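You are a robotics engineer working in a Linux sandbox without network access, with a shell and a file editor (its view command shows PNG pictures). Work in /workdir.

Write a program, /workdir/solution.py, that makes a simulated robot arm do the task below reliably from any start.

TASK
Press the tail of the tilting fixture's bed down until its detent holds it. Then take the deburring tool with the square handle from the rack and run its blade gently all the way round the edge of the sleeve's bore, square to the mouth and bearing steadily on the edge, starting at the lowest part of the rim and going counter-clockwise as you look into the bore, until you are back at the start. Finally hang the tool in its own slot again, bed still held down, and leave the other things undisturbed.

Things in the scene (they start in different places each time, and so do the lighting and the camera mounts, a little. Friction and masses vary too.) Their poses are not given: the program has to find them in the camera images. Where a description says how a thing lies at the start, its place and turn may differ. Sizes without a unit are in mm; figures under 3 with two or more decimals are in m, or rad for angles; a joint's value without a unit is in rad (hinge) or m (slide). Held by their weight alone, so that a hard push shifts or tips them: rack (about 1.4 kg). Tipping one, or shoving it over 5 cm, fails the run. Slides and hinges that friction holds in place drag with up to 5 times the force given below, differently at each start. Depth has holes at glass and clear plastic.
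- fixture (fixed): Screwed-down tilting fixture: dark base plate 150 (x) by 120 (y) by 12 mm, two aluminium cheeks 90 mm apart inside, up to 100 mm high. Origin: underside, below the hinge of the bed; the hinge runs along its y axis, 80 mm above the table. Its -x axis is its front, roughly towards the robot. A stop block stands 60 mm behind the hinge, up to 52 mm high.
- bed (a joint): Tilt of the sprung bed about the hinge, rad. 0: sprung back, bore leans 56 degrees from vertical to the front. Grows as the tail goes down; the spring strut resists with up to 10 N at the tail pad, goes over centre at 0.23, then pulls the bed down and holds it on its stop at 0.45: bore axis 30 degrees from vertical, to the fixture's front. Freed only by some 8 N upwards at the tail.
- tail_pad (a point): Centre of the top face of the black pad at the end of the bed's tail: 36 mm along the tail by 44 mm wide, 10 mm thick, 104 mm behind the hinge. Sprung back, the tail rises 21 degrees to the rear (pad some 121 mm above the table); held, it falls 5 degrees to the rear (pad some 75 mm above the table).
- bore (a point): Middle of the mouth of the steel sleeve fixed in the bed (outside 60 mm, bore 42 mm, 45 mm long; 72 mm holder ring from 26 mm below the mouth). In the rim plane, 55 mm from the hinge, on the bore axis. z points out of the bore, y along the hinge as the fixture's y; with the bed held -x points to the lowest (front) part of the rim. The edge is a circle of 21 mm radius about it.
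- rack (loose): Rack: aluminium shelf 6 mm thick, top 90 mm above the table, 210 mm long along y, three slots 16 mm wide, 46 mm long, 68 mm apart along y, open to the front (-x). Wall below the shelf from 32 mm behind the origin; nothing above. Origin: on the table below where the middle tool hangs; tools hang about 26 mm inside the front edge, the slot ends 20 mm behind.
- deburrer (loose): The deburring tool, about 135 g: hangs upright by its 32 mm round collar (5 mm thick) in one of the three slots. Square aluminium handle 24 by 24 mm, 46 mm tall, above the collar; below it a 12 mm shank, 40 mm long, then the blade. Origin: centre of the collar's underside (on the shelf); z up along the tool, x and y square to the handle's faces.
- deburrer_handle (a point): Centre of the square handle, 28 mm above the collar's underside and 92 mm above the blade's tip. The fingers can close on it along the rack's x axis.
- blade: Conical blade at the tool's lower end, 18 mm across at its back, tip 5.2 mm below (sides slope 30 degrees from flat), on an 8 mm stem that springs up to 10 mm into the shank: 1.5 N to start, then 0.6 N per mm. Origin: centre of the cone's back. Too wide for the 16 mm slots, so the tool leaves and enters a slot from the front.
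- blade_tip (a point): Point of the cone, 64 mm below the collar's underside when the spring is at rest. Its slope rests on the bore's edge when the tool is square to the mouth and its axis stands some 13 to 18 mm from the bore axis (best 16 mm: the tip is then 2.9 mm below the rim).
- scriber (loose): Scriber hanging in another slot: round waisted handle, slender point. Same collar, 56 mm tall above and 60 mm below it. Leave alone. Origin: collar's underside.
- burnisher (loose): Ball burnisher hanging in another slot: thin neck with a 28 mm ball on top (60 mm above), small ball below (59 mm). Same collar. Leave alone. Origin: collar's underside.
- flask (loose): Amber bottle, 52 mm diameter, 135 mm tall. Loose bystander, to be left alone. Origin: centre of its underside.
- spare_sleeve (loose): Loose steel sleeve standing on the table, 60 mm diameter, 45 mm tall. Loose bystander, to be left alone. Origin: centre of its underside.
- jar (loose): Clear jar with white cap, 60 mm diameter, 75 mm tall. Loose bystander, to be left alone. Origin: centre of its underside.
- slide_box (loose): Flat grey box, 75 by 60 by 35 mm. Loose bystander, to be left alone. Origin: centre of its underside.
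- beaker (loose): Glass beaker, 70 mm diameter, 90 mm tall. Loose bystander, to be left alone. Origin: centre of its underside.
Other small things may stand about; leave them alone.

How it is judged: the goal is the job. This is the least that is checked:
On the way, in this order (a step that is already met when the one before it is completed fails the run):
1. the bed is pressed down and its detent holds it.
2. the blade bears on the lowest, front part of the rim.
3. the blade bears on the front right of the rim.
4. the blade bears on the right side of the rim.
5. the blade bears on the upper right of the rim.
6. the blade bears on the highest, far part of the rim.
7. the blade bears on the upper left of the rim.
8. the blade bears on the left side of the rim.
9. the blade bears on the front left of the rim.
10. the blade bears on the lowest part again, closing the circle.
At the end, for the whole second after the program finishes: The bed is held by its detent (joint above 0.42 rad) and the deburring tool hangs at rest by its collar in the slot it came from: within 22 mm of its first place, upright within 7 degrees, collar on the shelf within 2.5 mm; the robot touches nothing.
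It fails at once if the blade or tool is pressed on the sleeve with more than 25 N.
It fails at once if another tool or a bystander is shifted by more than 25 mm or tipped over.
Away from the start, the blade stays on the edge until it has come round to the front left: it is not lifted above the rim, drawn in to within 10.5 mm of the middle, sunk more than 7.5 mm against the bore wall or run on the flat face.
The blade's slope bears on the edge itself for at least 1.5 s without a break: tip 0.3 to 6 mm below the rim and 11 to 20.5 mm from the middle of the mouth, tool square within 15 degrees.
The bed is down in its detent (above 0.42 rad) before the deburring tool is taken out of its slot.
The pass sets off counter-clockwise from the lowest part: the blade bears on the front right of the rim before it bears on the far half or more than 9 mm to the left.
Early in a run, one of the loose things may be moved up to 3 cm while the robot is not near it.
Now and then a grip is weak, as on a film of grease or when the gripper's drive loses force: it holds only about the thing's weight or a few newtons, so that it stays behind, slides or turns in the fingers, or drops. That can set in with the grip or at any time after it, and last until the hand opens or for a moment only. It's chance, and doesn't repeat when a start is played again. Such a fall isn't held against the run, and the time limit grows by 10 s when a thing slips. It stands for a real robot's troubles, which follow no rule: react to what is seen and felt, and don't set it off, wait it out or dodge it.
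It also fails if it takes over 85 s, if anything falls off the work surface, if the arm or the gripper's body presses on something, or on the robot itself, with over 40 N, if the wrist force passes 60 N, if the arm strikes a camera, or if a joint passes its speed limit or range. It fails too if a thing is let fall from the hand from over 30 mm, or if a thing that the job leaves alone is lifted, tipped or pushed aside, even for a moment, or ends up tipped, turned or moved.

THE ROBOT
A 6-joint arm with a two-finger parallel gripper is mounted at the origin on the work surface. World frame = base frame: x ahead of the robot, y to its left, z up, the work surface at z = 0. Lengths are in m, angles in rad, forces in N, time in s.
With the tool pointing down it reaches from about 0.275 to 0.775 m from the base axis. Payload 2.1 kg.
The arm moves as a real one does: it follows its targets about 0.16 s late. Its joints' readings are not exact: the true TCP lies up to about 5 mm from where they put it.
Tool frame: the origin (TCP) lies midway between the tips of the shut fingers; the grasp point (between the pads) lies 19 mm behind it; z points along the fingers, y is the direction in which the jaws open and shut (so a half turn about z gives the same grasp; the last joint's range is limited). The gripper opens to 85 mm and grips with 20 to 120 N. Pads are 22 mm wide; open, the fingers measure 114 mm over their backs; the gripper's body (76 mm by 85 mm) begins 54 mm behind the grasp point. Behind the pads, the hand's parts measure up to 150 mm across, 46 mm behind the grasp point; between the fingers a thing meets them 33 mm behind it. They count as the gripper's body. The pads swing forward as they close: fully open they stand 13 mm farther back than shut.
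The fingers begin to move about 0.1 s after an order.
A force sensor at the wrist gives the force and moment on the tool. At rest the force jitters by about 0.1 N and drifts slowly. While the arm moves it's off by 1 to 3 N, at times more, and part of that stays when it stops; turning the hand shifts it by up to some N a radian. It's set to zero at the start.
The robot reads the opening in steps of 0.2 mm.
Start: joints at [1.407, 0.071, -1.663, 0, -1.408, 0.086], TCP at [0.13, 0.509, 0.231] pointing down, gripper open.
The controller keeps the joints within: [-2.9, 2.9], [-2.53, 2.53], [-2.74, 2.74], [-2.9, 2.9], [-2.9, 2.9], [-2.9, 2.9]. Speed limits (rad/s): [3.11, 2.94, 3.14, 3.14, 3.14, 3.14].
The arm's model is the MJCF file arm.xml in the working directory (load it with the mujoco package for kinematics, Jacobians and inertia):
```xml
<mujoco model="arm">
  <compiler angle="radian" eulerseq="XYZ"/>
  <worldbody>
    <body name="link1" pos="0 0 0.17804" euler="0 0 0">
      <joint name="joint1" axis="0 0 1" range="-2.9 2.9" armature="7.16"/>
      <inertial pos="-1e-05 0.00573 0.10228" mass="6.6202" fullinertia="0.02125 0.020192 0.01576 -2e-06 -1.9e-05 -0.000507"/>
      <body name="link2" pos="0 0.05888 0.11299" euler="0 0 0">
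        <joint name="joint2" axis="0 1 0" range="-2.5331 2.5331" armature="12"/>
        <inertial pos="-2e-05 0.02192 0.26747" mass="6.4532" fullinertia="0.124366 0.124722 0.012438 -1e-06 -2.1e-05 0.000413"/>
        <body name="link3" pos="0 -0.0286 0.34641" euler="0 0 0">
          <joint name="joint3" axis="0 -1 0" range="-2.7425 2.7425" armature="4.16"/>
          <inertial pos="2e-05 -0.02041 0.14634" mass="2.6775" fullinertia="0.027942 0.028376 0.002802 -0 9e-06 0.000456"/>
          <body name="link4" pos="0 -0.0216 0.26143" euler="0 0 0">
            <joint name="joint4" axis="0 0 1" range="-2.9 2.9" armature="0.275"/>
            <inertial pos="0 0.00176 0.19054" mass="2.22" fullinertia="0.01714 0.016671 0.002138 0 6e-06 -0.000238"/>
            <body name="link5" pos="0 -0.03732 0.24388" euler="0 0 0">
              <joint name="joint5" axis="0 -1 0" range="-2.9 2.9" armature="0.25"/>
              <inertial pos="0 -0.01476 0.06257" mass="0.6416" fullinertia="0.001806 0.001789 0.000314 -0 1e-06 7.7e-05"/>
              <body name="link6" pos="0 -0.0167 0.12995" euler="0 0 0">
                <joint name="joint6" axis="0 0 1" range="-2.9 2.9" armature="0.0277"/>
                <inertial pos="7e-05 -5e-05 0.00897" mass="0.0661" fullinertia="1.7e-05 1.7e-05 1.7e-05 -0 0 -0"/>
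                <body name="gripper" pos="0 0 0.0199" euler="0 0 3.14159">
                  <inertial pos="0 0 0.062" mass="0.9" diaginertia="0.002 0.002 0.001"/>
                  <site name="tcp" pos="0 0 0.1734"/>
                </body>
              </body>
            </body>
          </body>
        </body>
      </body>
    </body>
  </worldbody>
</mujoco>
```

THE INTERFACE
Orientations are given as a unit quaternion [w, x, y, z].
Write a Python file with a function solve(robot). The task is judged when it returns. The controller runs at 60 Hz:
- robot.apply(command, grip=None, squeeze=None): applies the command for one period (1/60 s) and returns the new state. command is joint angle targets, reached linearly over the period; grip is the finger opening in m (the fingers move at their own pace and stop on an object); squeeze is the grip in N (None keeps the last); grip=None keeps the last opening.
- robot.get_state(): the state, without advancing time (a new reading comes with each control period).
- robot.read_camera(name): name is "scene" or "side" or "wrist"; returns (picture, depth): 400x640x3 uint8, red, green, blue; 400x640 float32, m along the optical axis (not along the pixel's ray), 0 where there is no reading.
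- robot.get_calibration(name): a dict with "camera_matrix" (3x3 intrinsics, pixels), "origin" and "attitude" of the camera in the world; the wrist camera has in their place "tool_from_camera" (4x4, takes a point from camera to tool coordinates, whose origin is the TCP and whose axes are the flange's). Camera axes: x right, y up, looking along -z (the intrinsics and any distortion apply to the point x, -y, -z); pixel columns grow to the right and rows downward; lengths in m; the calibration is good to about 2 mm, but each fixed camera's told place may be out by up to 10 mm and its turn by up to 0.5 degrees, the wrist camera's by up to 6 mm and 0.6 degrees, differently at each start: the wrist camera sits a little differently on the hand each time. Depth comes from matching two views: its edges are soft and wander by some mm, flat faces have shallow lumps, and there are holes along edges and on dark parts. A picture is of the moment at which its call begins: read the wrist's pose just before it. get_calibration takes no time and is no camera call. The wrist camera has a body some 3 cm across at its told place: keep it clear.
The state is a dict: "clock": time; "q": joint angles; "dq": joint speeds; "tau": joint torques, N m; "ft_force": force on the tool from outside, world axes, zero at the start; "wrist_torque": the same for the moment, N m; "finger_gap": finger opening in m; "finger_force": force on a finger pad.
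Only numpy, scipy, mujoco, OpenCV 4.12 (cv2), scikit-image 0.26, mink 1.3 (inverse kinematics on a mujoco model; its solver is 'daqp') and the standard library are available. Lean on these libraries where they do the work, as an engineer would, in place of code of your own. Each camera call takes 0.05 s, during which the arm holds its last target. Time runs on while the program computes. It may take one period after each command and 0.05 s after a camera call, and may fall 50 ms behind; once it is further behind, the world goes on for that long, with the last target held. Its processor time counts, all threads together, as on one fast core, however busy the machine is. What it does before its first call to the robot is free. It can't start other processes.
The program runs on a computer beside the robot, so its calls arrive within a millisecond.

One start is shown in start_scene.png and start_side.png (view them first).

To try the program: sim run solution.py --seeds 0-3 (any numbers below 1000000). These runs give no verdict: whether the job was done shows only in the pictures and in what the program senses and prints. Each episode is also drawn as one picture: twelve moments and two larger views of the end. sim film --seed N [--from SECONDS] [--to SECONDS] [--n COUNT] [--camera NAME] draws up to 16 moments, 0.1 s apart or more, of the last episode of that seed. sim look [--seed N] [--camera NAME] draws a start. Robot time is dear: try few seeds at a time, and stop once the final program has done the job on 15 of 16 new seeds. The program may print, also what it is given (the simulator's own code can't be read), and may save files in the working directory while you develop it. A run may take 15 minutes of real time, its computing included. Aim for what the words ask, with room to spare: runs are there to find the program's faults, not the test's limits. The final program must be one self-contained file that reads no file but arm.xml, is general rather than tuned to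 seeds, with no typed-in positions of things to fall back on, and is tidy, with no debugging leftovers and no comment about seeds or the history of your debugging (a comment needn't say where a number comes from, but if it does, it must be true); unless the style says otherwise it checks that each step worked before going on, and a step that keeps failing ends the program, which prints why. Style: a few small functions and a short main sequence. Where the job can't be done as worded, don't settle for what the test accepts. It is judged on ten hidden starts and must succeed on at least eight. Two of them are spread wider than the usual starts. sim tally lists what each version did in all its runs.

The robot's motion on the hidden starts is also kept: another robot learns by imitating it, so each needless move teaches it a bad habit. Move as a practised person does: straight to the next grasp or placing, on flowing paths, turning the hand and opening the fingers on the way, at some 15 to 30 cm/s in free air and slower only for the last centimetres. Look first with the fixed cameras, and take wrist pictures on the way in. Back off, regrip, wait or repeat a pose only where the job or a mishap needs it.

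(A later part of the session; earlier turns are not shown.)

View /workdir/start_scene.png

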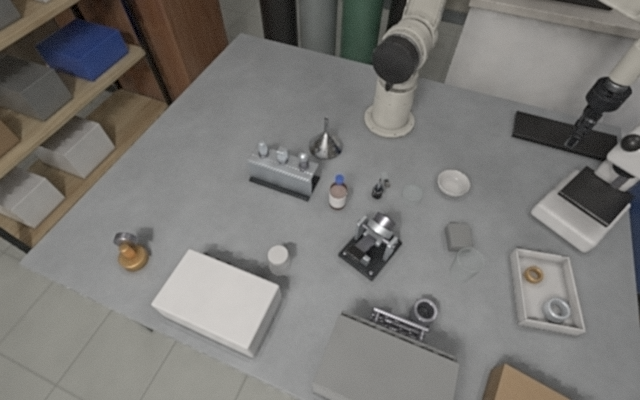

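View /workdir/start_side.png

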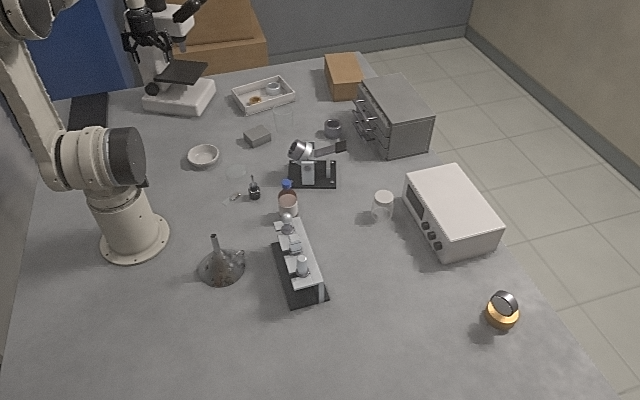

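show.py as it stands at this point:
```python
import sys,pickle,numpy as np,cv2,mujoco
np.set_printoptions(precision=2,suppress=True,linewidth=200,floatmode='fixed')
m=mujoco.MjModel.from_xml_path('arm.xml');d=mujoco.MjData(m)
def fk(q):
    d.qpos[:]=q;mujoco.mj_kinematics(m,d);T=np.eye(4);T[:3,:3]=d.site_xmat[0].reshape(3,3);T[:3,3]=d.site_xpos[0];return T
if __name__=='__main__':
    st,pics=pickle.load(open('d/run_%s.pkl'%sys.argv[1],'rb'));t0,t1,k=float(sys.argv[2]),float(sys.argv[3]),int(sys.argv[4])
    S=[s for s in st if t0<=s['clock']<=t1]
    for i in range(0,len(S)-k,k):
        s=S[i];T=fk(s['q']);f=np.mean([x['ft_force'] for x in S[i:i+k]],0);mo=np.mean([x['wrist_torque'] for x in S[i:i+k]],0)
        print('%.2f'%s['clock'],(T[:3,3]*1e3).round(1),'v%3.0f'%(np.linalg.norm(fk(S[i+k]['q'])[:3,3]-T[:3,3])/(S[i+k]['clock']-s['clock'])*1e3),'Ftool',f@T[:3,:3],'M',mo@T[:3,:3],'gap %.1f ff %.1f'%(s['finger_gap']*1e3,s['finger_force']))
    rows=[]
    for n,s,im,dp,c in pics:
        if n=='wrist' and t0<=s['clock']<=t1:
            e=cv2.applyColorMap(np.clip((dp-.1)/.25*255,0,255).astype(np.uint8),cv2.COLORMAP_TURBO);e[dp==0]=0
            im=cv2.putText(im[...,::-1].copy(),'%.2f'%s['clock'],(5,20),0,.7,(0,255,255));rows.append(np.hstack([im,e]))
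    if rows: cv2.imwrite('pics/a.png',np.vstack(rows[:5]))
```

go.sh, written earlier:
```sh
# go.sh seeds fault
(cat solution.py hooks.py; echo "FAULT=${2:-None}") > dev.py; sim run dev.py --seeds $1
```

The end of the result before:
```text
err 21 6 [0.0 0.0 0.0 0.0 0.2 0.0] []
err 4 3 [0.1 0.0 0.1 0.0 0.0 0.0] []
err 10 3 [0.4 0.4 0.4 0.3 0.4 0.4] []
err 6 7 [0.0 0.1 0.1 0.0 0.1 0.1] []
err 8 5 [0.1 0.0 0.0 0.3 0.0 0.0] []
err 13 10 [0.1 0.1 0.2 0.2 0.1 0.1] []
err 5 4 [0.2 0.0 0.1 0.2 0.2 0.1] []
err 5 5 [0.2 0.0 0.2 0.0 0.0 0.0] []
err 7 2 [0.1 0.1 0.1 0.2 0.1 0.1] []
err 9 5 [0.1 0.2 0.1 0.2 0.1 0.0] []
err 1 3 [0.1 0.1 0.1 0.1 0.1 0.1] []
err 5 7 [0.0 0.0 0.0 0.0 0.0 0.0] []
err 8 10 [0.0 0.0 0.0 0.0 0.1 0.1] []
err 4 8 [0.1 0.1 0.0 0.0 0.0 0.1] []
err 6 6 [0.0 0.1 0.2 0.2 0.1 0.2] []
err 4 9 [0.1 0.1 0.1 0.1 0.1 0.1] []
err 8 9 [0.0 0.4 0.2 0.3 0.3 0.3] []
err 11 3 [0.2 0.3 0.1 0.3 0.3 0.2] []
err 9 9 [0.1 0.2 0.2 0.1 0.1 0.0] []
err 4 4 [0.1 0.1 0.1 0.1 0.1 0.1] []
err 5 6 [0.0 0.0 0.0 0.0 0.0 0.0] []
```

```bash
cd /workdir; sim run solution.py --seeds 105-105; sim run solution.py --seeds 200-215 | grep -v -e drawn -e printed: | sed 's/peaks (.*limit): //'
```

```text
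seed 105: ran (26.43 s, 0.2 s of it while the program computed)
  peaks (forces smoothed over 0.04 s; joint_speed as a share of its limit): {'wrist_N': 8.92, 'joint_speed': 0.29}
  printed:
    Pass made with 2.3 to 3.3 N on the edge.
    Done: bed latched, edge deburred, tool back in its slot.
seed 105 drawn, picture: /workdir/pics/film_47_105.png
1 run
seed 200: ran (26.08 s, 0.13 s of it while the program computed)
  {'wrist_N': 10.82, 'joint_speed': 0.35}
    Pass made with 2.1 to 3.3 N on the edge.
    Done: bed latched, edge deburred, tool back in its slot.
seed 201: ran (25.8 s, 0.12 s of it while the program computed)
  {'wrist_N': 10.24, 'joint_speed': 0.28}
    Pass made with 2.3 to 3.4 N on the edge.
    Done: bed latched, edge deburred, tool back in its slot.
seed 202: ran (26.32 s, 0.13 s of it while the program computed)
  {'wrist_N': 10.11, 'joint_speed': 0.28}
    Pass made with 2.3 to 3.2 N on the edge.
    Done: bed latched, edge deburred, tool back in its slot.
seed 203: ran (26.29 s, 0.16 s of it while the program computed)
  {'wrist_N': 11.71, 'joint_speed': 0.33}
    Pass made with 2.4 to 3.4 N on the edge.
    Done: bed latched, edge deburred, tool back in its slot.
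seed 204: ran (28.31 s, 0.12 s of it while the program computed)
  {'wrist_N': 10.67, 'joint_speed': 0.3}
    Pass made with 2.4 to 3.3 N on the edge.
    Done: bed latched, edge deburred, tool back in its slot.
seed 205: ran (26.68 s)
  {'wrist_N': 10.55, 'joint_speed': 0.29}
    Pass made with 2.3 to 3.5 N on the edge.
    Done: bed latched, edge deburred, tool back in its slot.
seed 206: ran (26.64 s, 0.06 s of it while the program computed)
  {'wrist_N': 9.73, 'joint_speed': 0.32}
    Pass made with 2.3 to 3.5 N on the edge.
    Done: bed latched, edge deburred, tool back in its slot.
seed 207: ran (24.31 s, 0.16 s of it while the program computed)
  {'wrist_N': 7.99, 'joint_speed': 0.38}
    Pass made with 2.4 to 3.6 N on the edge.
    Done: bed latched, edge deburred, tool back in its slot.
seed 208: ran (25.05 s)
  {'wrist_N': 11.62, 'joint_speed': 0.35}
    Pass made with 2.3 to 3.3 N on the edge.
    Done: bed latched, edge deburred, tool back in its slot.
seed 209: ran (25.65 s, 0.05 s of it while the program computed)
  {'wrist_N': 10.31, 'joint_speed': 0.42}
    Pass made with 2.2 to 3.3 N on the edge.
    Done: bed latched, edge deburred, tool back in its slot.
seed 210: ran (26.23 s)
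  {'wrist_N': 15.79, 'joint_speed': 0.27}
    Pass made with 2.2 to 3.4 N on the edge.
    Done: bed latched, edge deburred, tool back in its slot.
seed 211: ran (24.45 s)
  {'wrist_N': 10.42, 'joint_speed': 0.27}
    Pass made with 2.3 to 3.2 N on the edge.
    Done: bed latched, edge deburred, tool back in its slot.
seed 212: ran (25.93 s)
  {'wrist_N': 11.11, 'joint_speed': 0.28}
    Pass made with 2.3 to 3.4 N on the edge.
    Done: bed latched, edge deburred, tool back in its slot.
seed 213: ran (25.53 s)
  {'wrist_N': 10.64, 'joint_speed': 0.27}
    Pass made with 2.3 to 3.3 N on the edge.
    Done: bed latched, edge deburred, tool back in its slot.
seed 214: ran (25.51 s, 0.07 s of it while the program computed)
  {'wrist_N': 11.29, 'joint_speed': 0.29}
    Pass made with 2.2 to 3.3 N on the edge.
    Done: bed latched, edge deburred, tool back in its slot.
seed 215: ran (24.42 s, 0.08 s of it while the program computed)
  {'wrist_N': 11.71, 'joint_speed': 0.32}
    Pass made with 2.0 to 3.5 N on the edge.
    Done: bed latched, edge deburred, tool back in its slot.
16 run
```

```bash
cd /workdir; python - <<'E'
import cv2,glob,numpy as np
rows=[]
for s in range(200,216):
    im=cv2.imread(glob.glob('pics/film_*_%d.png'%s)[0]);a=im[:225,:300];b=im[450:675,900:1200];w=cv2.resize(im[675:,:600],(300,225))
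    rows.append(np.hstack([a,b,w]))
cv2.imwrite('pics/b.png',np.vstack([np.hstack(rows[i:i+2]) for i in range(0,16,2)]))
E
sim film --seed 207 --from 12.5 --to 19 --n 12 --camera wrist; bash go.sh 210-210 | head -3; python - <<'E'
import pickle,glob,os,numpy as np
from show import fk
st,p=pickle.load(open(max(glob.glob('d/run*'),key=os.path.getmtime),'rb'))
for s in st[::3]:
    if np.linalg.norm(s['ft_force'])>7: print('%.2f'%s['clock'],s['ft_force'],fk(s['q'])[:3,3]*1e3,'%.1f'%(s['finger_gap']*1e3))
E
sim tally | tail -30
```

View /workdir/pics/b.png

```bash
cd /workdir; wc -l solution.py; sed -n '/^def take_tool/,/^# ---.*after a fall/p;/main sequence$/,$p' solution.py; ls -t pics | head -4
```

```text
picture: /workdir/pics/part_0_207.png
seed 210: ran (26.34 s, 0.21 s of it while the program computed)
  peaks (forces smoothed over 0.04 s; joint_speed as a share of its limit): {'wrist_N': 14.76, 'joint_speed': 0.27}
  printed:
4.28 [ 0.26 -0.73 10.41] [653.86  91.16 123.97] -0.0
4.33 [-0.16 -1.46  9.20] [654.68  91.27 121.95] -0.0
4.38 [ 0.90 -2.18  8.95] [655.47  91.36 119.75] -0.0
4.42 [ 2.18 -2.38  8.70] [656.26  91.46 117.34] 0.0
4.47 [ 3.65 -2.79  7.99] [657.04  91.56 114.86] 0.0
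4.53 [ 3.33 -1.70  6.74] [657.63  91.67 112.29] 0.0
9.57 [-5.33  1.12 21.43] [ 353.53 -277.87   96.20] 24.3
9.62 [-0.91  0.27  7.38] [ 353.68 -278.01   96.46] 23.2
9.68 [-0.72  0.37  7.40] [ 353.69 -278.02   96.47] 23.2
9.72 [-0.73  0.41  7.56] [ 353.69 -278.01   96.46] 23.2
9.78 [-0.78  0.47  7.49] [ 353.69 -278.01   96.47] 23.2
versions 1-5: 26 runs
version 6, dev.py: 4 runs, on seeds 12-15; peak wrist force 11 N, highest fall 169 mm, largest shift of a thing to be left alone 221 mm
version 7, dev.py: 1 runs, on seeds 16; peak wrist force 10 N, highest fall 0 mm, largest shift of a thing to be left alone 1 mm
version 8, dev.py: 1 runs, on seeds 17; peak wrist force 10 N, highest fall 0 mm, largest shift of a thing to be left alone 3 mm
version 9, dev.py: 1 runs, on seeds 16; peak wrist force 10 N, highest fall 0 mm, largest shift of a thing to be left alone 1 mm
version 10, dev.py: 1 runs, on seeds 17; peak wrist force 10 N, highest fall 0 mm, largest shift of a thing to be left alone 0 mm
version 11, dev.py: 1 runs, on seeds 18; peak wrist force 11 N, highest fall 0 mm, largest shift of a thing to be left alone 1 mm
version 12, dev.py: 1 runs, on seeds 17; peak wrist force 10 N, highest fall 0 mm, largest shift of a thing to be left alone 0 mm
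version 13, dev.py: 1 runs, on seeds 19; peak wrist force 12 N, highest fall 98 mm, largest shift of a thing to be left alone 21 mm
version 14, solution.py: 8 runs, on seeds 100-107; peak wrist force 18 N, highest fall 0 mm, largest shift of a thing to be left alone 439 mm
version 15, dev.py: 1 runs, on seeds 105; peak wrist force 18 N, highest fall 0 mm, largest shift of a thing to be left alone 7 mm
version 16, solution.py as it stands: 17 runs, on seeds 105,200-215; peak wrist force 16 N, highest fall 0 mm, largest shift of a thing to be left alone 5 mm
version 17, dev.py: 1 runs, on seeds 210; peak wrist force 15 N, highest fall 0 mm, largest shift of a thing to be left alone 1 mm
```

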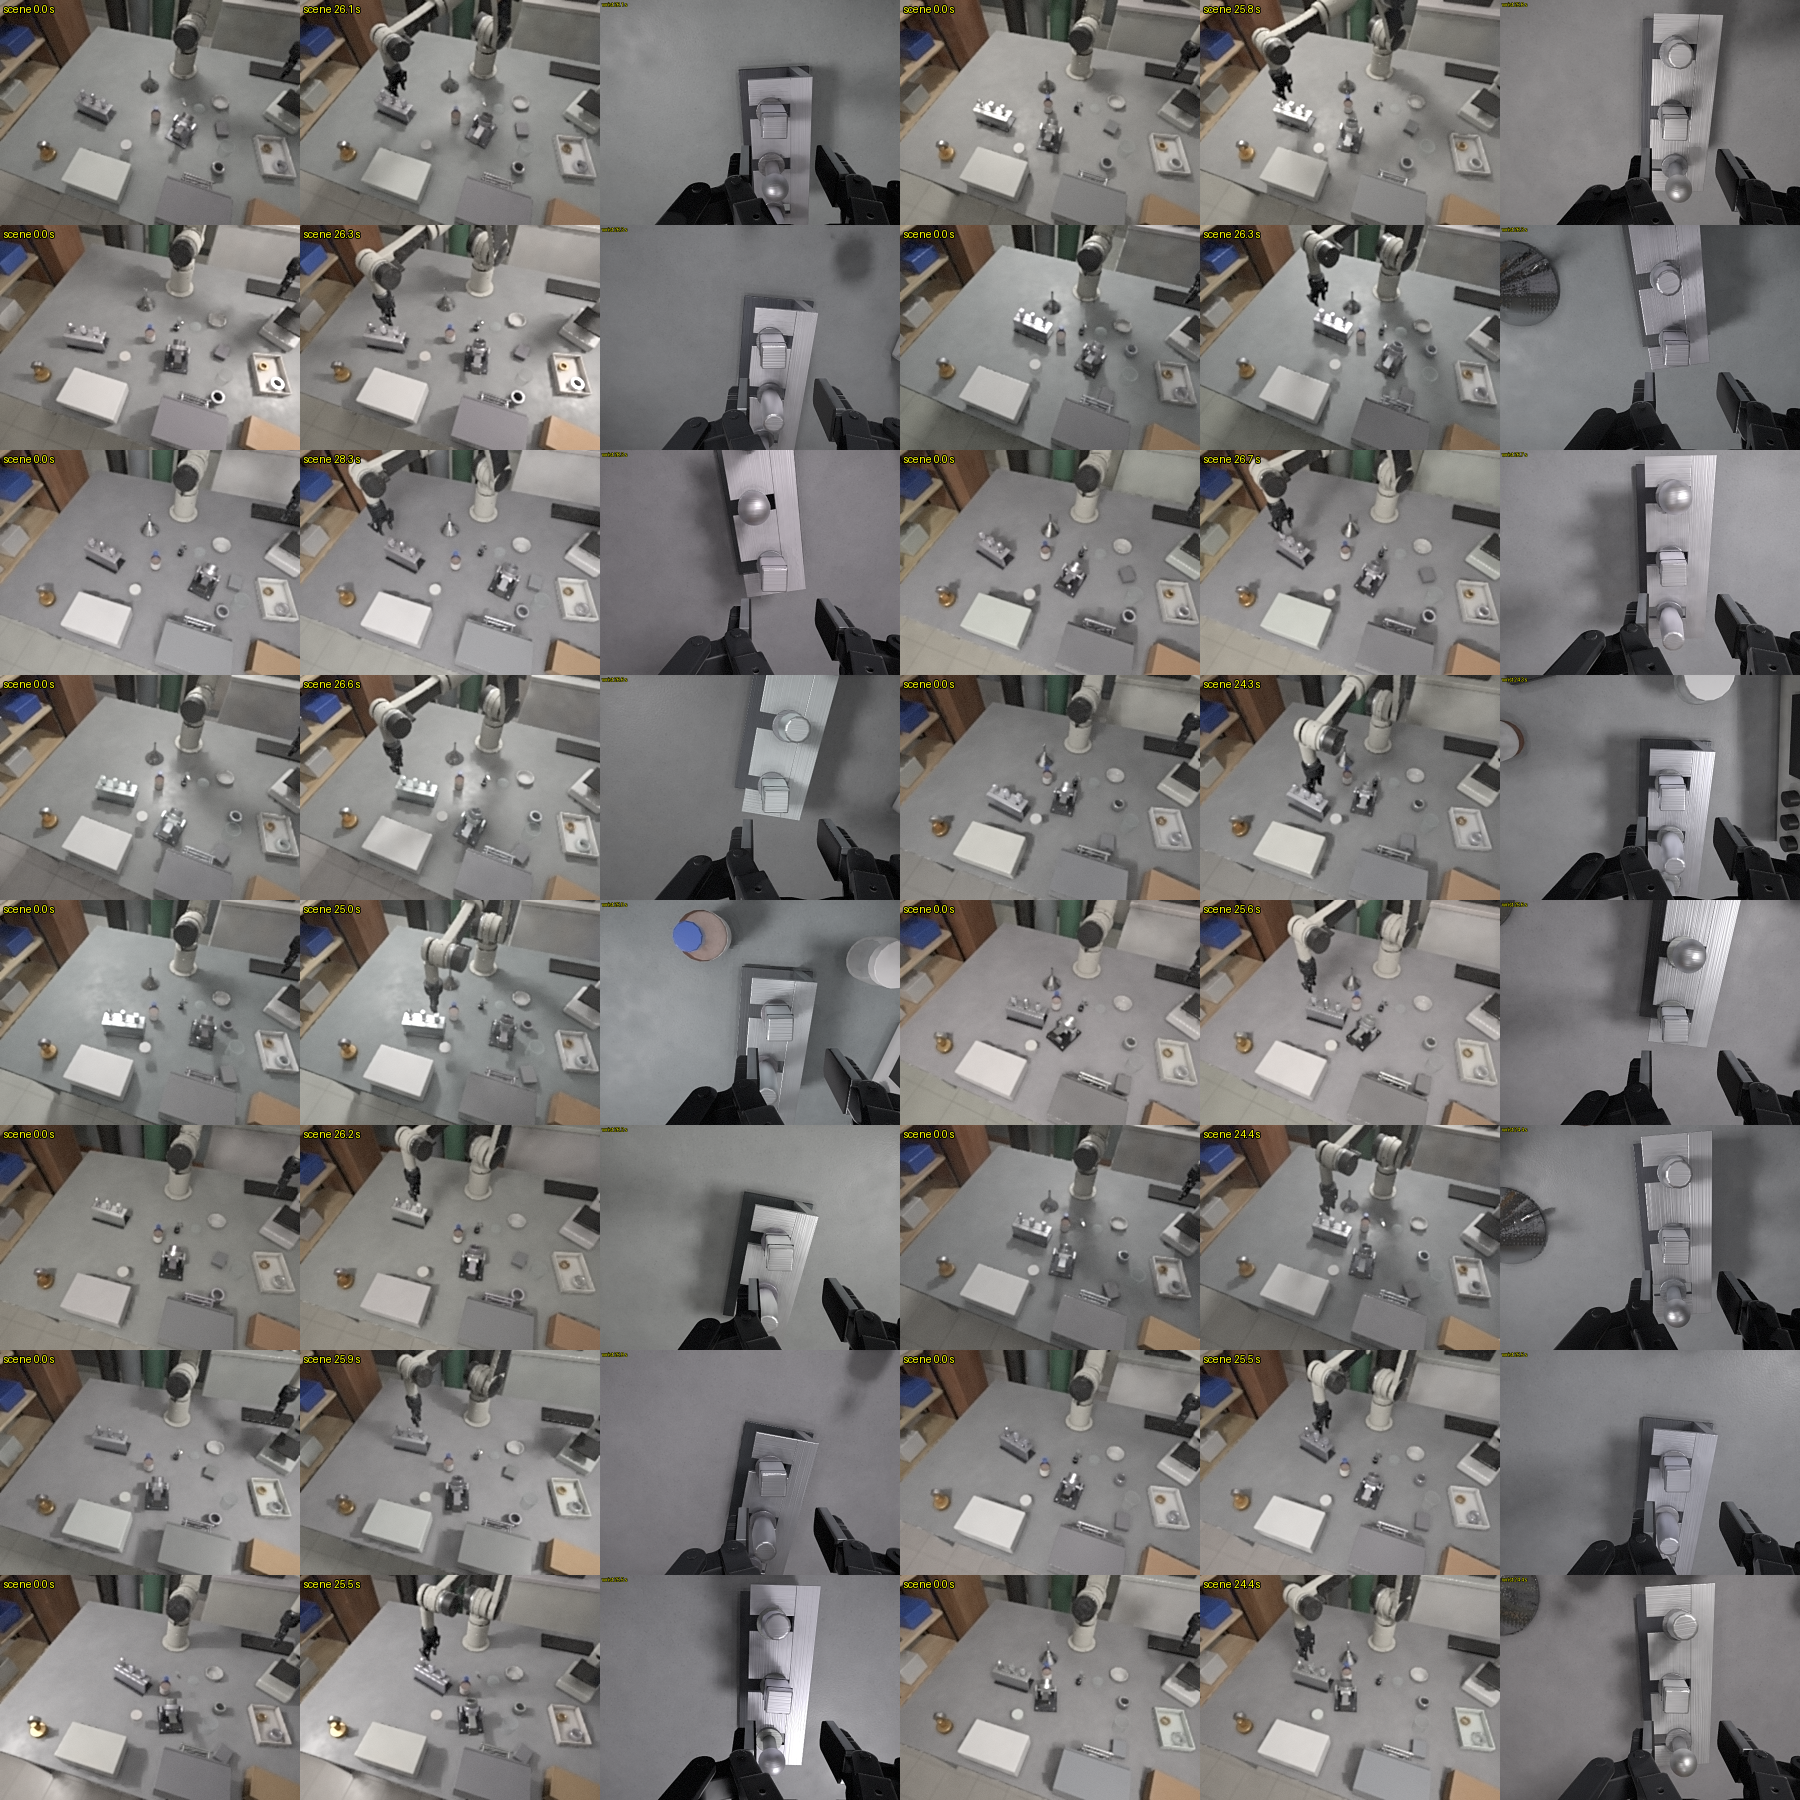

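```text
668 solution.py
def take_tool(arm, rack, tool):
    """Grip the hanging tool and check, while it is still in its slot, that it comes along."""
    overturn = heading(tool[:, 0]) - heading(tool[:, 3]) - 1.2    # beyond the last joint's range
    tool = tool @ pose(yaw=-max(overturn, 0))
    arm.opening = 0.05
    approach = [(tool @ pose(z=0.085) @ GRASP, 0.2), (tool @ pose(z=0.05) @ GRASP, 0.15)]
    for _ in range(4):
        arm.move(*approach, (tool @ GRASP, 0.08))
        arm.close(inv(GRASP))
        arm.move((tool @ pose(z=0.022) @ GRASP, 0.08))
        points = arm.look(1)
        if arm.regard_tool(points[points[:, 2] > tool[2, 3] + 0.003]):
            out = rack[:2, 0] * (FRONT - (inv(rack) @ tool)[0, 3])
            return [(pose(*out, z) @ tool @ GRASP, speed)
                    for z, speed in ((0.028, 0.09), (0.05, 0.14), (0.1, 0.22), (0.17, FAST))]
        arm.glide((pose(z=tool[2, 3] + 0.001 - (arm.goal @ arm.held)[2, 3]) @ arm.goal, 0.06), limit=5)
        arm.release()
        approach = []
    raise Failure("the tool keeps slipping in the grip")


def on_edge(arm, bore, angle, above):
    """Hand pose with the blade above the edge, at an angle counter-clockwise from its lowest part."""
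    x, y = -EDGE_RADIUS * np.cos(angle), -EDGE_RADIUS * np.sin(angle)
    return bore @ pose(x, y, TIP - EDGE_DEPTH + above) @ inv(arm.held)


def set_on_edge(arm, bore):
    """Lower the blade on to the lowest part of the edge; returns a gauge of its load, and its height."""
    def load():
        return (arm.force() - tare) @ bore[:3, 2]

    arm.move((on_edge(arm, bore, 0, 0.015), 0.08), (on_edge(arm, bore, 0, 0.002), 0.03))
    tare, above = arm.force(10), -0.0018
    arm.move((on_edge(arm, bore, 0, above), 0.02))
    while load() < EDGE_FORCE - 0.5 and above > -0.006:
        above += EDGE_GAIN * (load() - EDGE_FORCE) * DT
        arm.step(on_edge(arm, bore, 0, above))
    return load, above


def reseat(arm, bore, angle, above):
    """See where the tool has got to in the fingers, ease it up off the bore's wall and back on to the edge."""
    points = arm.look(1)
    arm.regard_tool(points[transform(inv(bore), points)[:, 2] > 0.008])
    depth = TIP - (inv(bore) @ arm.goal @ arm.held)[2, 3]
    eased = pose(*bore[:3, 2] * np.clip(depth - 0.002, 0, 0.03)) @ arm.goal
    arm.move((eased, 0.05), (on_edge(arm, bore, angle, 0), 0.05), (on_edge(arm, bore, angle, above), 0.03))


def run_edge(arm, bore):
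    """One pass at a steady force; returns whether the blade bore all the way, and the last angle."""
    gauge, seat = set_on_edge(arm, bore)
    if gauge() < BEARING:
        print("The blade does not find the edge.")
        return False, 0.0
    angle, rate, above, slack, missed, trusted_until, loads = 0.0, 0.0, seat, 0.0, 0.0, 0.0, []
    while angle < 2 * np.pi + 0.3:
        if norm(arm.force()) > 12:
            print("The blade jams on the sleeve.")
            return False, angle
        loads.append(load := gauge())
        # The height is bounded so that a yielding grip or a drifting sensor cannot lead the blade off the edge.
        above = np.clip(above + EDGE_GAIN * (load - EDGE_FORCE) * DT, seat - 0.001, seat + 0.0015)
        bearing = load > BEARING
        onward = bearing or angle < trusted_until
        rate += np.clip(EDGE_RATE * onward - rate, -8 * DT, 4 * DT)
        angle += rate * DT
        missed += 0 if bearing else rate * DT
        slack = 0 if onward else slack + DT
        arm.step(on_edge(arm, bore, angle, above))
        if slack > 0.3:
            trusted_until, angle, slack = angle + 0.7, max(angle - 0.3, 0), 0.0
            above = seat = -0.0025
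            reseat(arm, bore, angle, above)
    print(f"Pass made with {min(loads):.1f} to {max(loads):.1f} N on the edge.")
    return missed < 0.8, angle


def deburr(arm, fixture, way):
    """Carry the tool to the bore and, if the grip is sound, make the pass; returns success and the way out."""
    bore = fixture @ bore_pose(LATCHED)
    arm.move(*way, (on_edge(arm, bore, 0, 0.085), FAST), (on_edge(arm, bore, 0, 0.04), 0.12))
    arm.wait(0.05)
    points = arm.look(1)
    bore = see_fixture(fixture, LATCHED, points[::3]) @ bore_pose(LATCHED)
    done, angle = run_edge(arm, bore) if arm.regard_tool(points) else (False, 0)
    return done, [(on_edge(arm, bore, angle, 0.085), 0.15)]


def hang_tool(arm, rack, home, way):
    """Bring the tool into its slot from the front and let go; returns its pose as seen afterwards."""
    def at(x, z):
        return rack @ pose(x, y_slot, SHELF + z, yaw) @ inv(arm.held)

    x_home, y_slot = home[0, 3], min(SLOTS, key=lambda y: abs(y - home[1, 3]))
    yaw = min(heading(home[:, 0]), heading((rack @ home)[:, 3]) + 1.2 - heading(rack[:, 0]))
    if arm.held[2, 2] > -0.9:    # a slanted hand leans out to the front, clear of the other tools
        yaw = -heading(arm.held[2])
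    arm.move(*way, (at(FRONT - 0.004, 0.17), FAST), (at(FRONT - 0.004, 0.09), 0.22), (at(FRONT - 0.004, 0.03), 0.12))
    for _ in range(3):
        arm.wait(0.05)
        points = arm.look(1)
        rack = see_rack(rack, points[::3])
        arm.regard_tool(points[transform(inv(rack), points)[:, 0] < -0.03])
        arm.glide((at(FRONT + 0.005, 0.02), 0.08), (at(x_home, 0.015), 0.07), (at(x_home, 0.0005), 0.04), limit=5)
        reached = inv(rack) @ arm.goal @ arm.held
        if reached[0, 3] > x_home - 0.008:
            arm.glide((at(x_home, 0.0005), 0.02), limit=3)
            arm.release()
            back = arm.goal @ pose(z=-0.045)
            arm.move((back, 0.15), (pose(z=0.05) @ back, 0.2))
            return see_hanging(rack, arm.look())
        arm.glide((at(FRONT - 0.004, 0.03), 0.06), limit=np.inf)
    raise Failure("the tool does not go into its slot")


# ------------------------------------------------------------ after a fall
# ----------------------------------------------------------- main sequence

def do_job(robot):
    arm, scene = Arm(robot), survey(robot)
    rack = find_rack(scene)
    fixture, way = press_bed(arm, find_fixture(scene))
    rack, tool = view_rack(arm, rack, way)
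    home, deburred = inv(rack) @ tool, False
    for _ in range(5):    # one round does it, unless the tool slips
        try:
            if tool is None and pick_up(arm, scene):
                way = []
            else:
                if tool is None:
                    rack, tool = view_rack(arm, rack, [])
                way = take_tool(arm, rack, tool)
                if not deburred:
                    deburred, way = deburr(arm, fixture, way)
            tool = hang_tool(arm, rack, home, way)
            if deburred and norm((tool - rack @ home)[:3, 3]) < 0.015:
                return
            if arm.state["clock"] > 70:    # no time left for another pass
                break
        except Dropped as mishap:
            print("Looking for the tool:", mishap)
            tool = None
    raise Failure("the grip or the pass keeps failing")


def solve(robot):
    try:
        do_job(robot)
        print("Done: bed latched, edge deburred, tool back in its slot.")
    except Failure as failure:
        print("Stopped:", failure)
film_64_210.png
part_0_207.png
b.png
film_63_215.png
```

```bash
cd /workdir; sim tally solution.py; cat > t15.py <<'E'
import pickle,cv2,numpy as np
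st,p=pickle.load(open('d/run_26259.pkl','rb'))
print([(x[0],round(x[1]['clock'],1)) for x in p])
sc=[x for x in p if x[0]=='side'];w=[x for x in p if x[0]=='wrist' and 25<x[1]['clock']<45]
f=cv2.imread('pics/film_37_19.png')[675:,600:]
cv2.imwrite('pics/a.png',np.vstack([np.hstack([cv2.resize(x[2][100:300,160:480,::-1],(640,400)) for x in sc]),np.hstack([x[2][...,::-1] for x in w[:2]]),np.hstack([cv2.resize(f,(640,480)),np.zeros((480,640,3),np.uint8)])]))
E
python t15.py; sim film --seed 19 --from 21 --to 51 --n 16 --camera side
```

View /workdir/pics/a.png

View /workdir/pics/part_0_207.png

```text
versions 1-5: 26 runs
version 6, dev.py: 4 runs, on seeds 12-15; peak wrist force 11 N, highest fall 169 mm, largest shift of a thing to be left alone 221 mm
version 7, dev.py: 1 runs, on seeds 16; peak wrist force 10 N, highest fall 0 mm, largest shift of a thing to be left alone 1 mm
version 8, dev.py: 1 runs, on seeds 17; peak wrist force 10 N, highest fall 0 mm, largest shift of a thing to be left alone 3 mm
version 9, dev.py: 1 runs, on seeds 16; peak wrist force 10 N, highest fall 0 mm, largest shift of a thing to be left alone 1 mm
version 10, dev.py: 1 runs, on seeds 17; peak wrist force 10 N, highest fall 0 mm, largest shift of a thing to be left alone 0 mm
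version 11, dev.py: 1 runs, on seeds 18; peak wrist force 11 N, highest fall 0 mm, largest shift of a thing to be left alone 1 mm
version 12, dev.py: 1 runs, on seeds 17; peak wrist force 10 N, highest fall 0 mm, largest shift of a thing to be left alone 0 mm
version 13, dev.py: 1 runs, on seeds 19; peak wrist force 12 N, highest fall 98 mm, largest shift of a thing to be left alone 21 mm
version 14, solution.py: 8 runs, on seeds 100-107; peak wrist force 18 N, highest fall 0 mm, largest shift of a thing to be left alone 439 mm
version 15, dev.py: 1 runs, on seeds 105; peak wrist force 18 N, highest fall 0 mm, largest shift of a thing to be left alone 7 mm
version 16, solution.py as it stands: 17 runs, on seeds 105,200-215; peak wrist force 16 N, highest fall 0 mm, largest shift of a thing to be left alone 5 mm
version 17, dev.py: 1 runs, on seeds 210; peak wrist force 15 N, highest fall 0 mm, largest shift of a thing to be left alone 1 mm
[('wrist', 0.0), ('scene', 0.1), ('side', 0.1), ('wrist', 2.9), ('wrist', 4.5), ('wrist', 7.0), ('wrist', 9.4), ('wrist', 13.1), ('scene', 24.6), ('side', 24.7), ('wrist', 26.5), ('wrist', 41.3), ('wrist', 49.3), ('wrist', 51.8), ('wrist', 54.0)]
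picture: /workdir/pics/part_1_19.png
```

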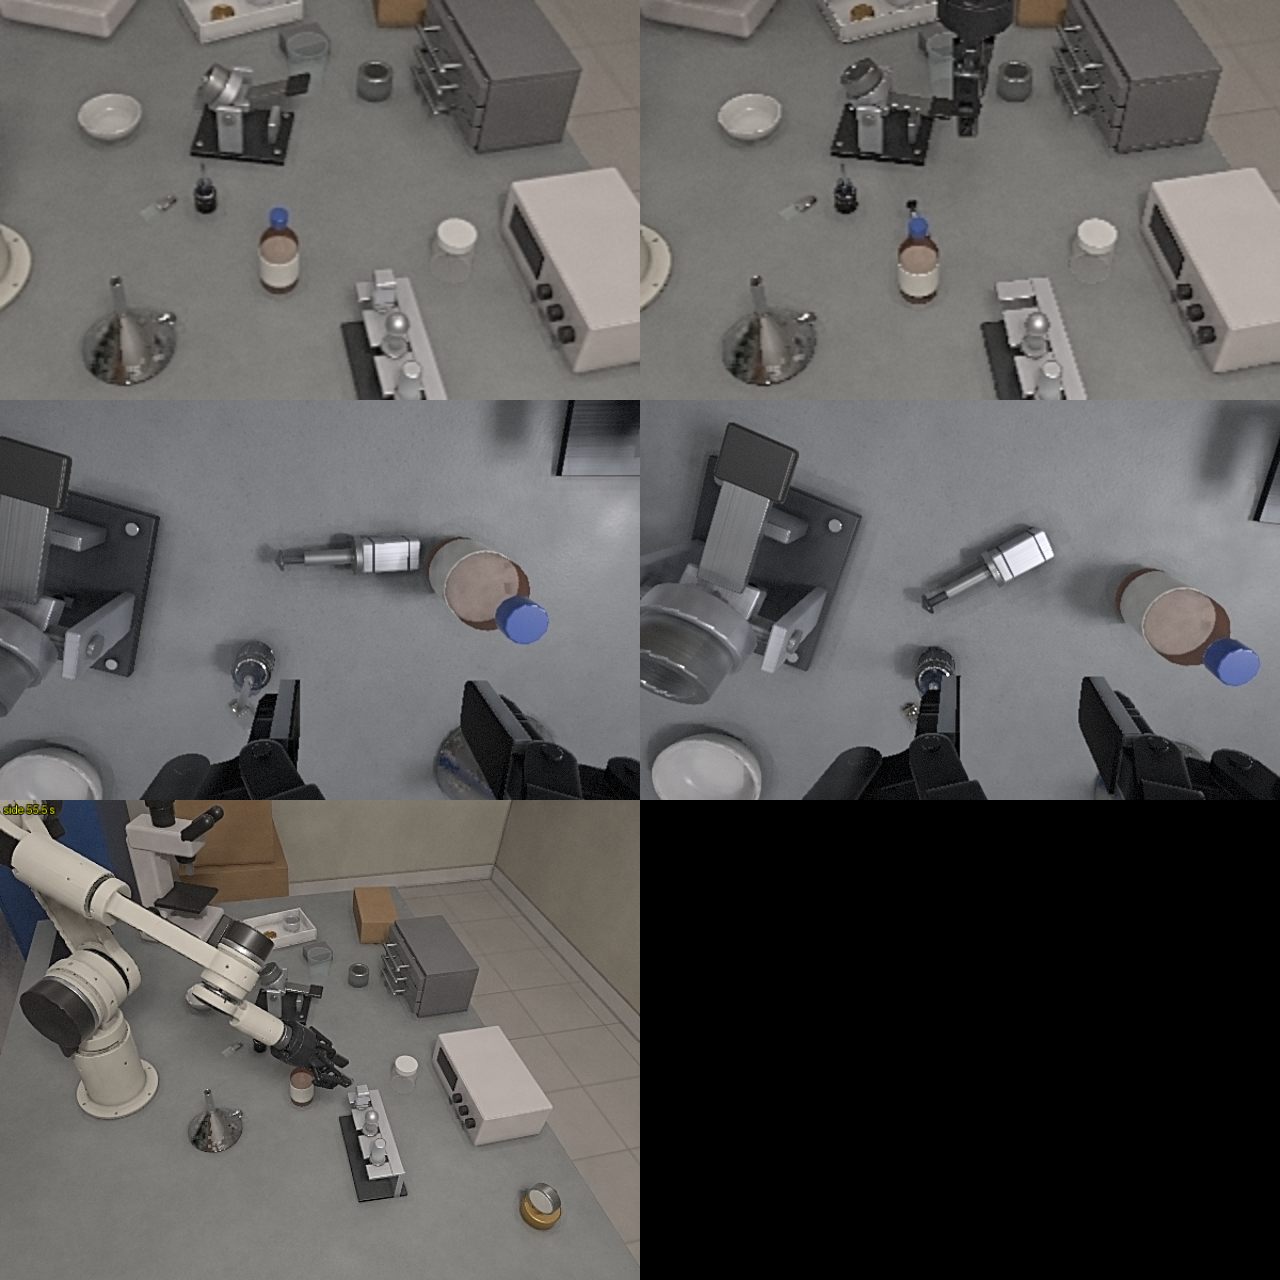

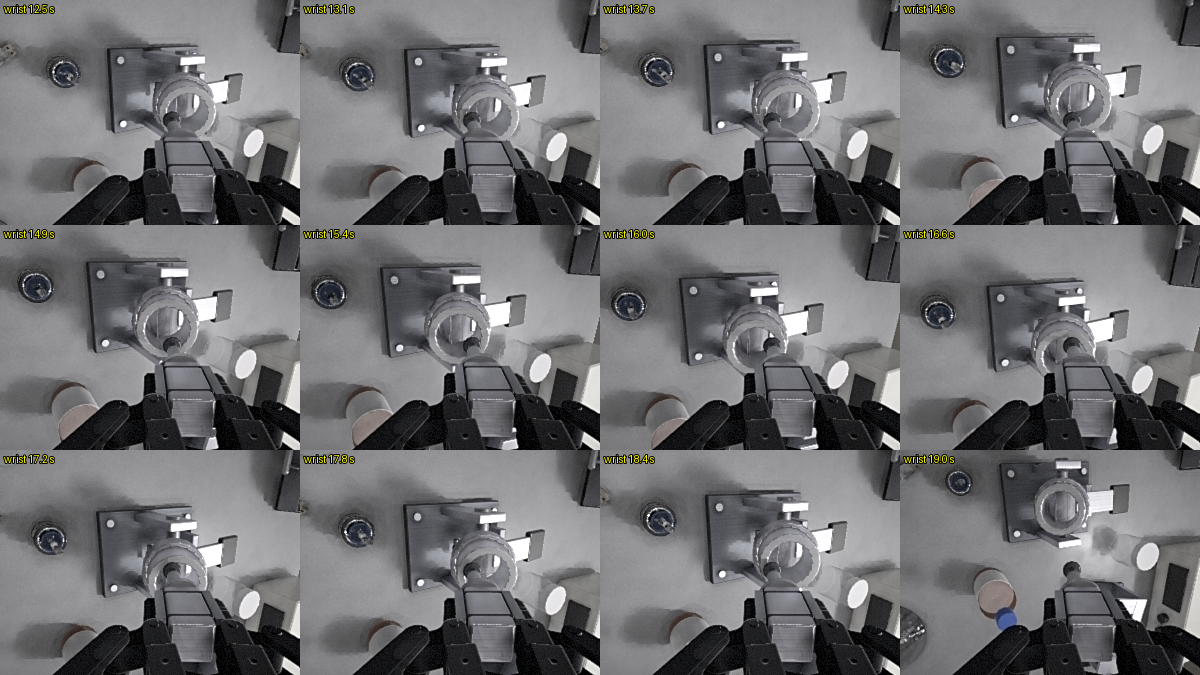

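```bash
cd /workdir; cat > t16.py <<'E'
import subprocess,cv2,numpy as np,glob
out=[]
for s in [105]+list(range(200,216)):
    f=sorted(glob.glob('pics/film_*_%d.png'%s),key=lambda x:int(x.split('_')[1]));f=f[0] if s!=105 else f[-1]
    im=cv2.imread(f);a=im[:225,:300].astype(float);b=im[450:675,900:1200].astype(float)
    hp=lambda x:x-cv2.GaussianBlur(x,(0,0),3)
    d=np.clip(abs(hp(a)-hp(b)).max(2)*4,0,255).astype(np.uint8)[70:190,50:260]
    v=(a[70:190,50:260]*.45).astype(np.uint8);v[...,2]=np.maximum(v[...,2],d)
    out.append(cv2.putText(cv2.resize(v,None,fx=2,fy=2),str(s),(5,230),0,.6,(0,255,255)))
out+=[out[0]*0]*3
cv2.imwrite('pics/a.png',np.vstack([np.hstack(out[i:i+4]) for i in range(0,20,4)]))
E
python t16.py; python - <<'E'
import pickle,glob,numpy as np
from show import fk
for f in sorted(glob.glob('d/run*')):
    st,p=pickle.load(open(f,'rb'));g=[s['grip'] for s in st]
    cl=[i for i in range(1,len(g)) if g[i]==0 and g[i-1]];op=[i for i in range(1,len(g)) if g[i] and g[i-1]==0]
    if len(cl)==1 and len(op)==2: print(f,((fk(st[op[-1]+6]['q'])-fk(st[cl[0]+22]['q']))[:3,3]*1e3).round(1))
E
```

View /workdir/pics/a.png

```text
d/run_1938.pkl [-1.20 -1.00  1.20]
d/run_27331.pkl [-0.80  1.10  1.70]
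d/run_29470.pkl [-0.10 -0.20  1.50]
d/run_3146.pkl [-0.50  0.40  1.10]
d/run_32585.pkl [-1.40  0.20  1.10]
d/run_4024.pkl [-1.50  0.40  1.30]
d/run_47066.pkl [-0.90 -1.00  1.80]
d/run_68701.pkl [-0.20  1.50  1.10]
d/run_72977.pkl [-1.50  1.10  0.90]
d/run_73106.pkl [-0.30 -0.60  1.60]
d/run_78101.pkl [ 0.40 -0.00  1.30]
d/run_78851.pkl [-0.80  0.70  1.20]
d/run_87140.pkl [-2.70  1.20  2.30]
d/run_92305.pkl [-0.90  2.30  1.60]
d/run_98047.pkl [-1.00  0.60  1.50]
```

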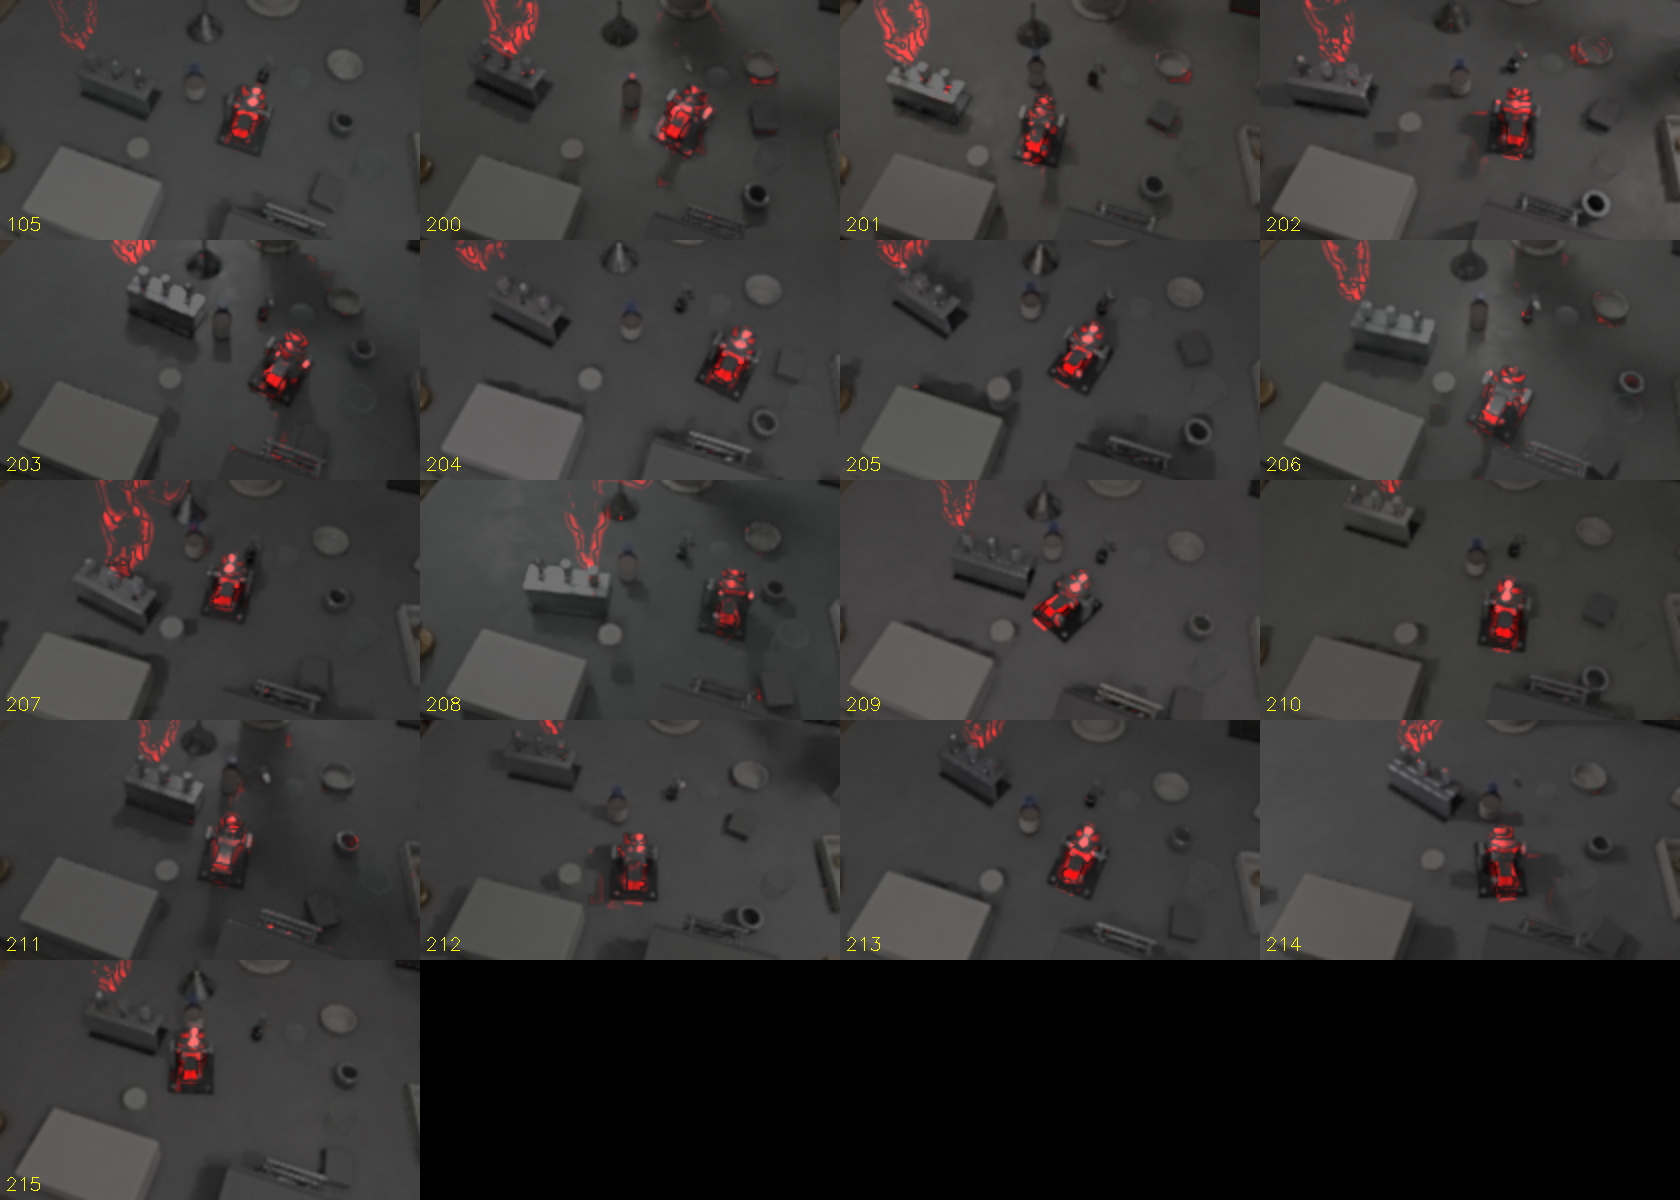

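```bash
cd /workdir; mkdir -p dev && mv base.py cap.py dev.py ex1.py go.sh hooks.py lib.py logwrap.py old.py p1.py p1b.py p2.py p3.py show.py t*.py viz.py d dev/; rm -rf __pycache__; ls; grep -n -i -e seed -e debug -e 'open(' solution.py; sim tally solution.py | grep stands
```

```text
arm.xml
dev
pics
solution.py
start_scene.png
start_side.png
603:def lay_in_the_open(arm, lying, scene):
627:        lying = lay_in_the_open(arm, lying, scene)
version 16, solution.py as it stands: 17 runs, on seeds 105,200-215; peak wrist force 16 N, highest fall 0 mm, largest shift of a thing to be left alone 5 mm
```

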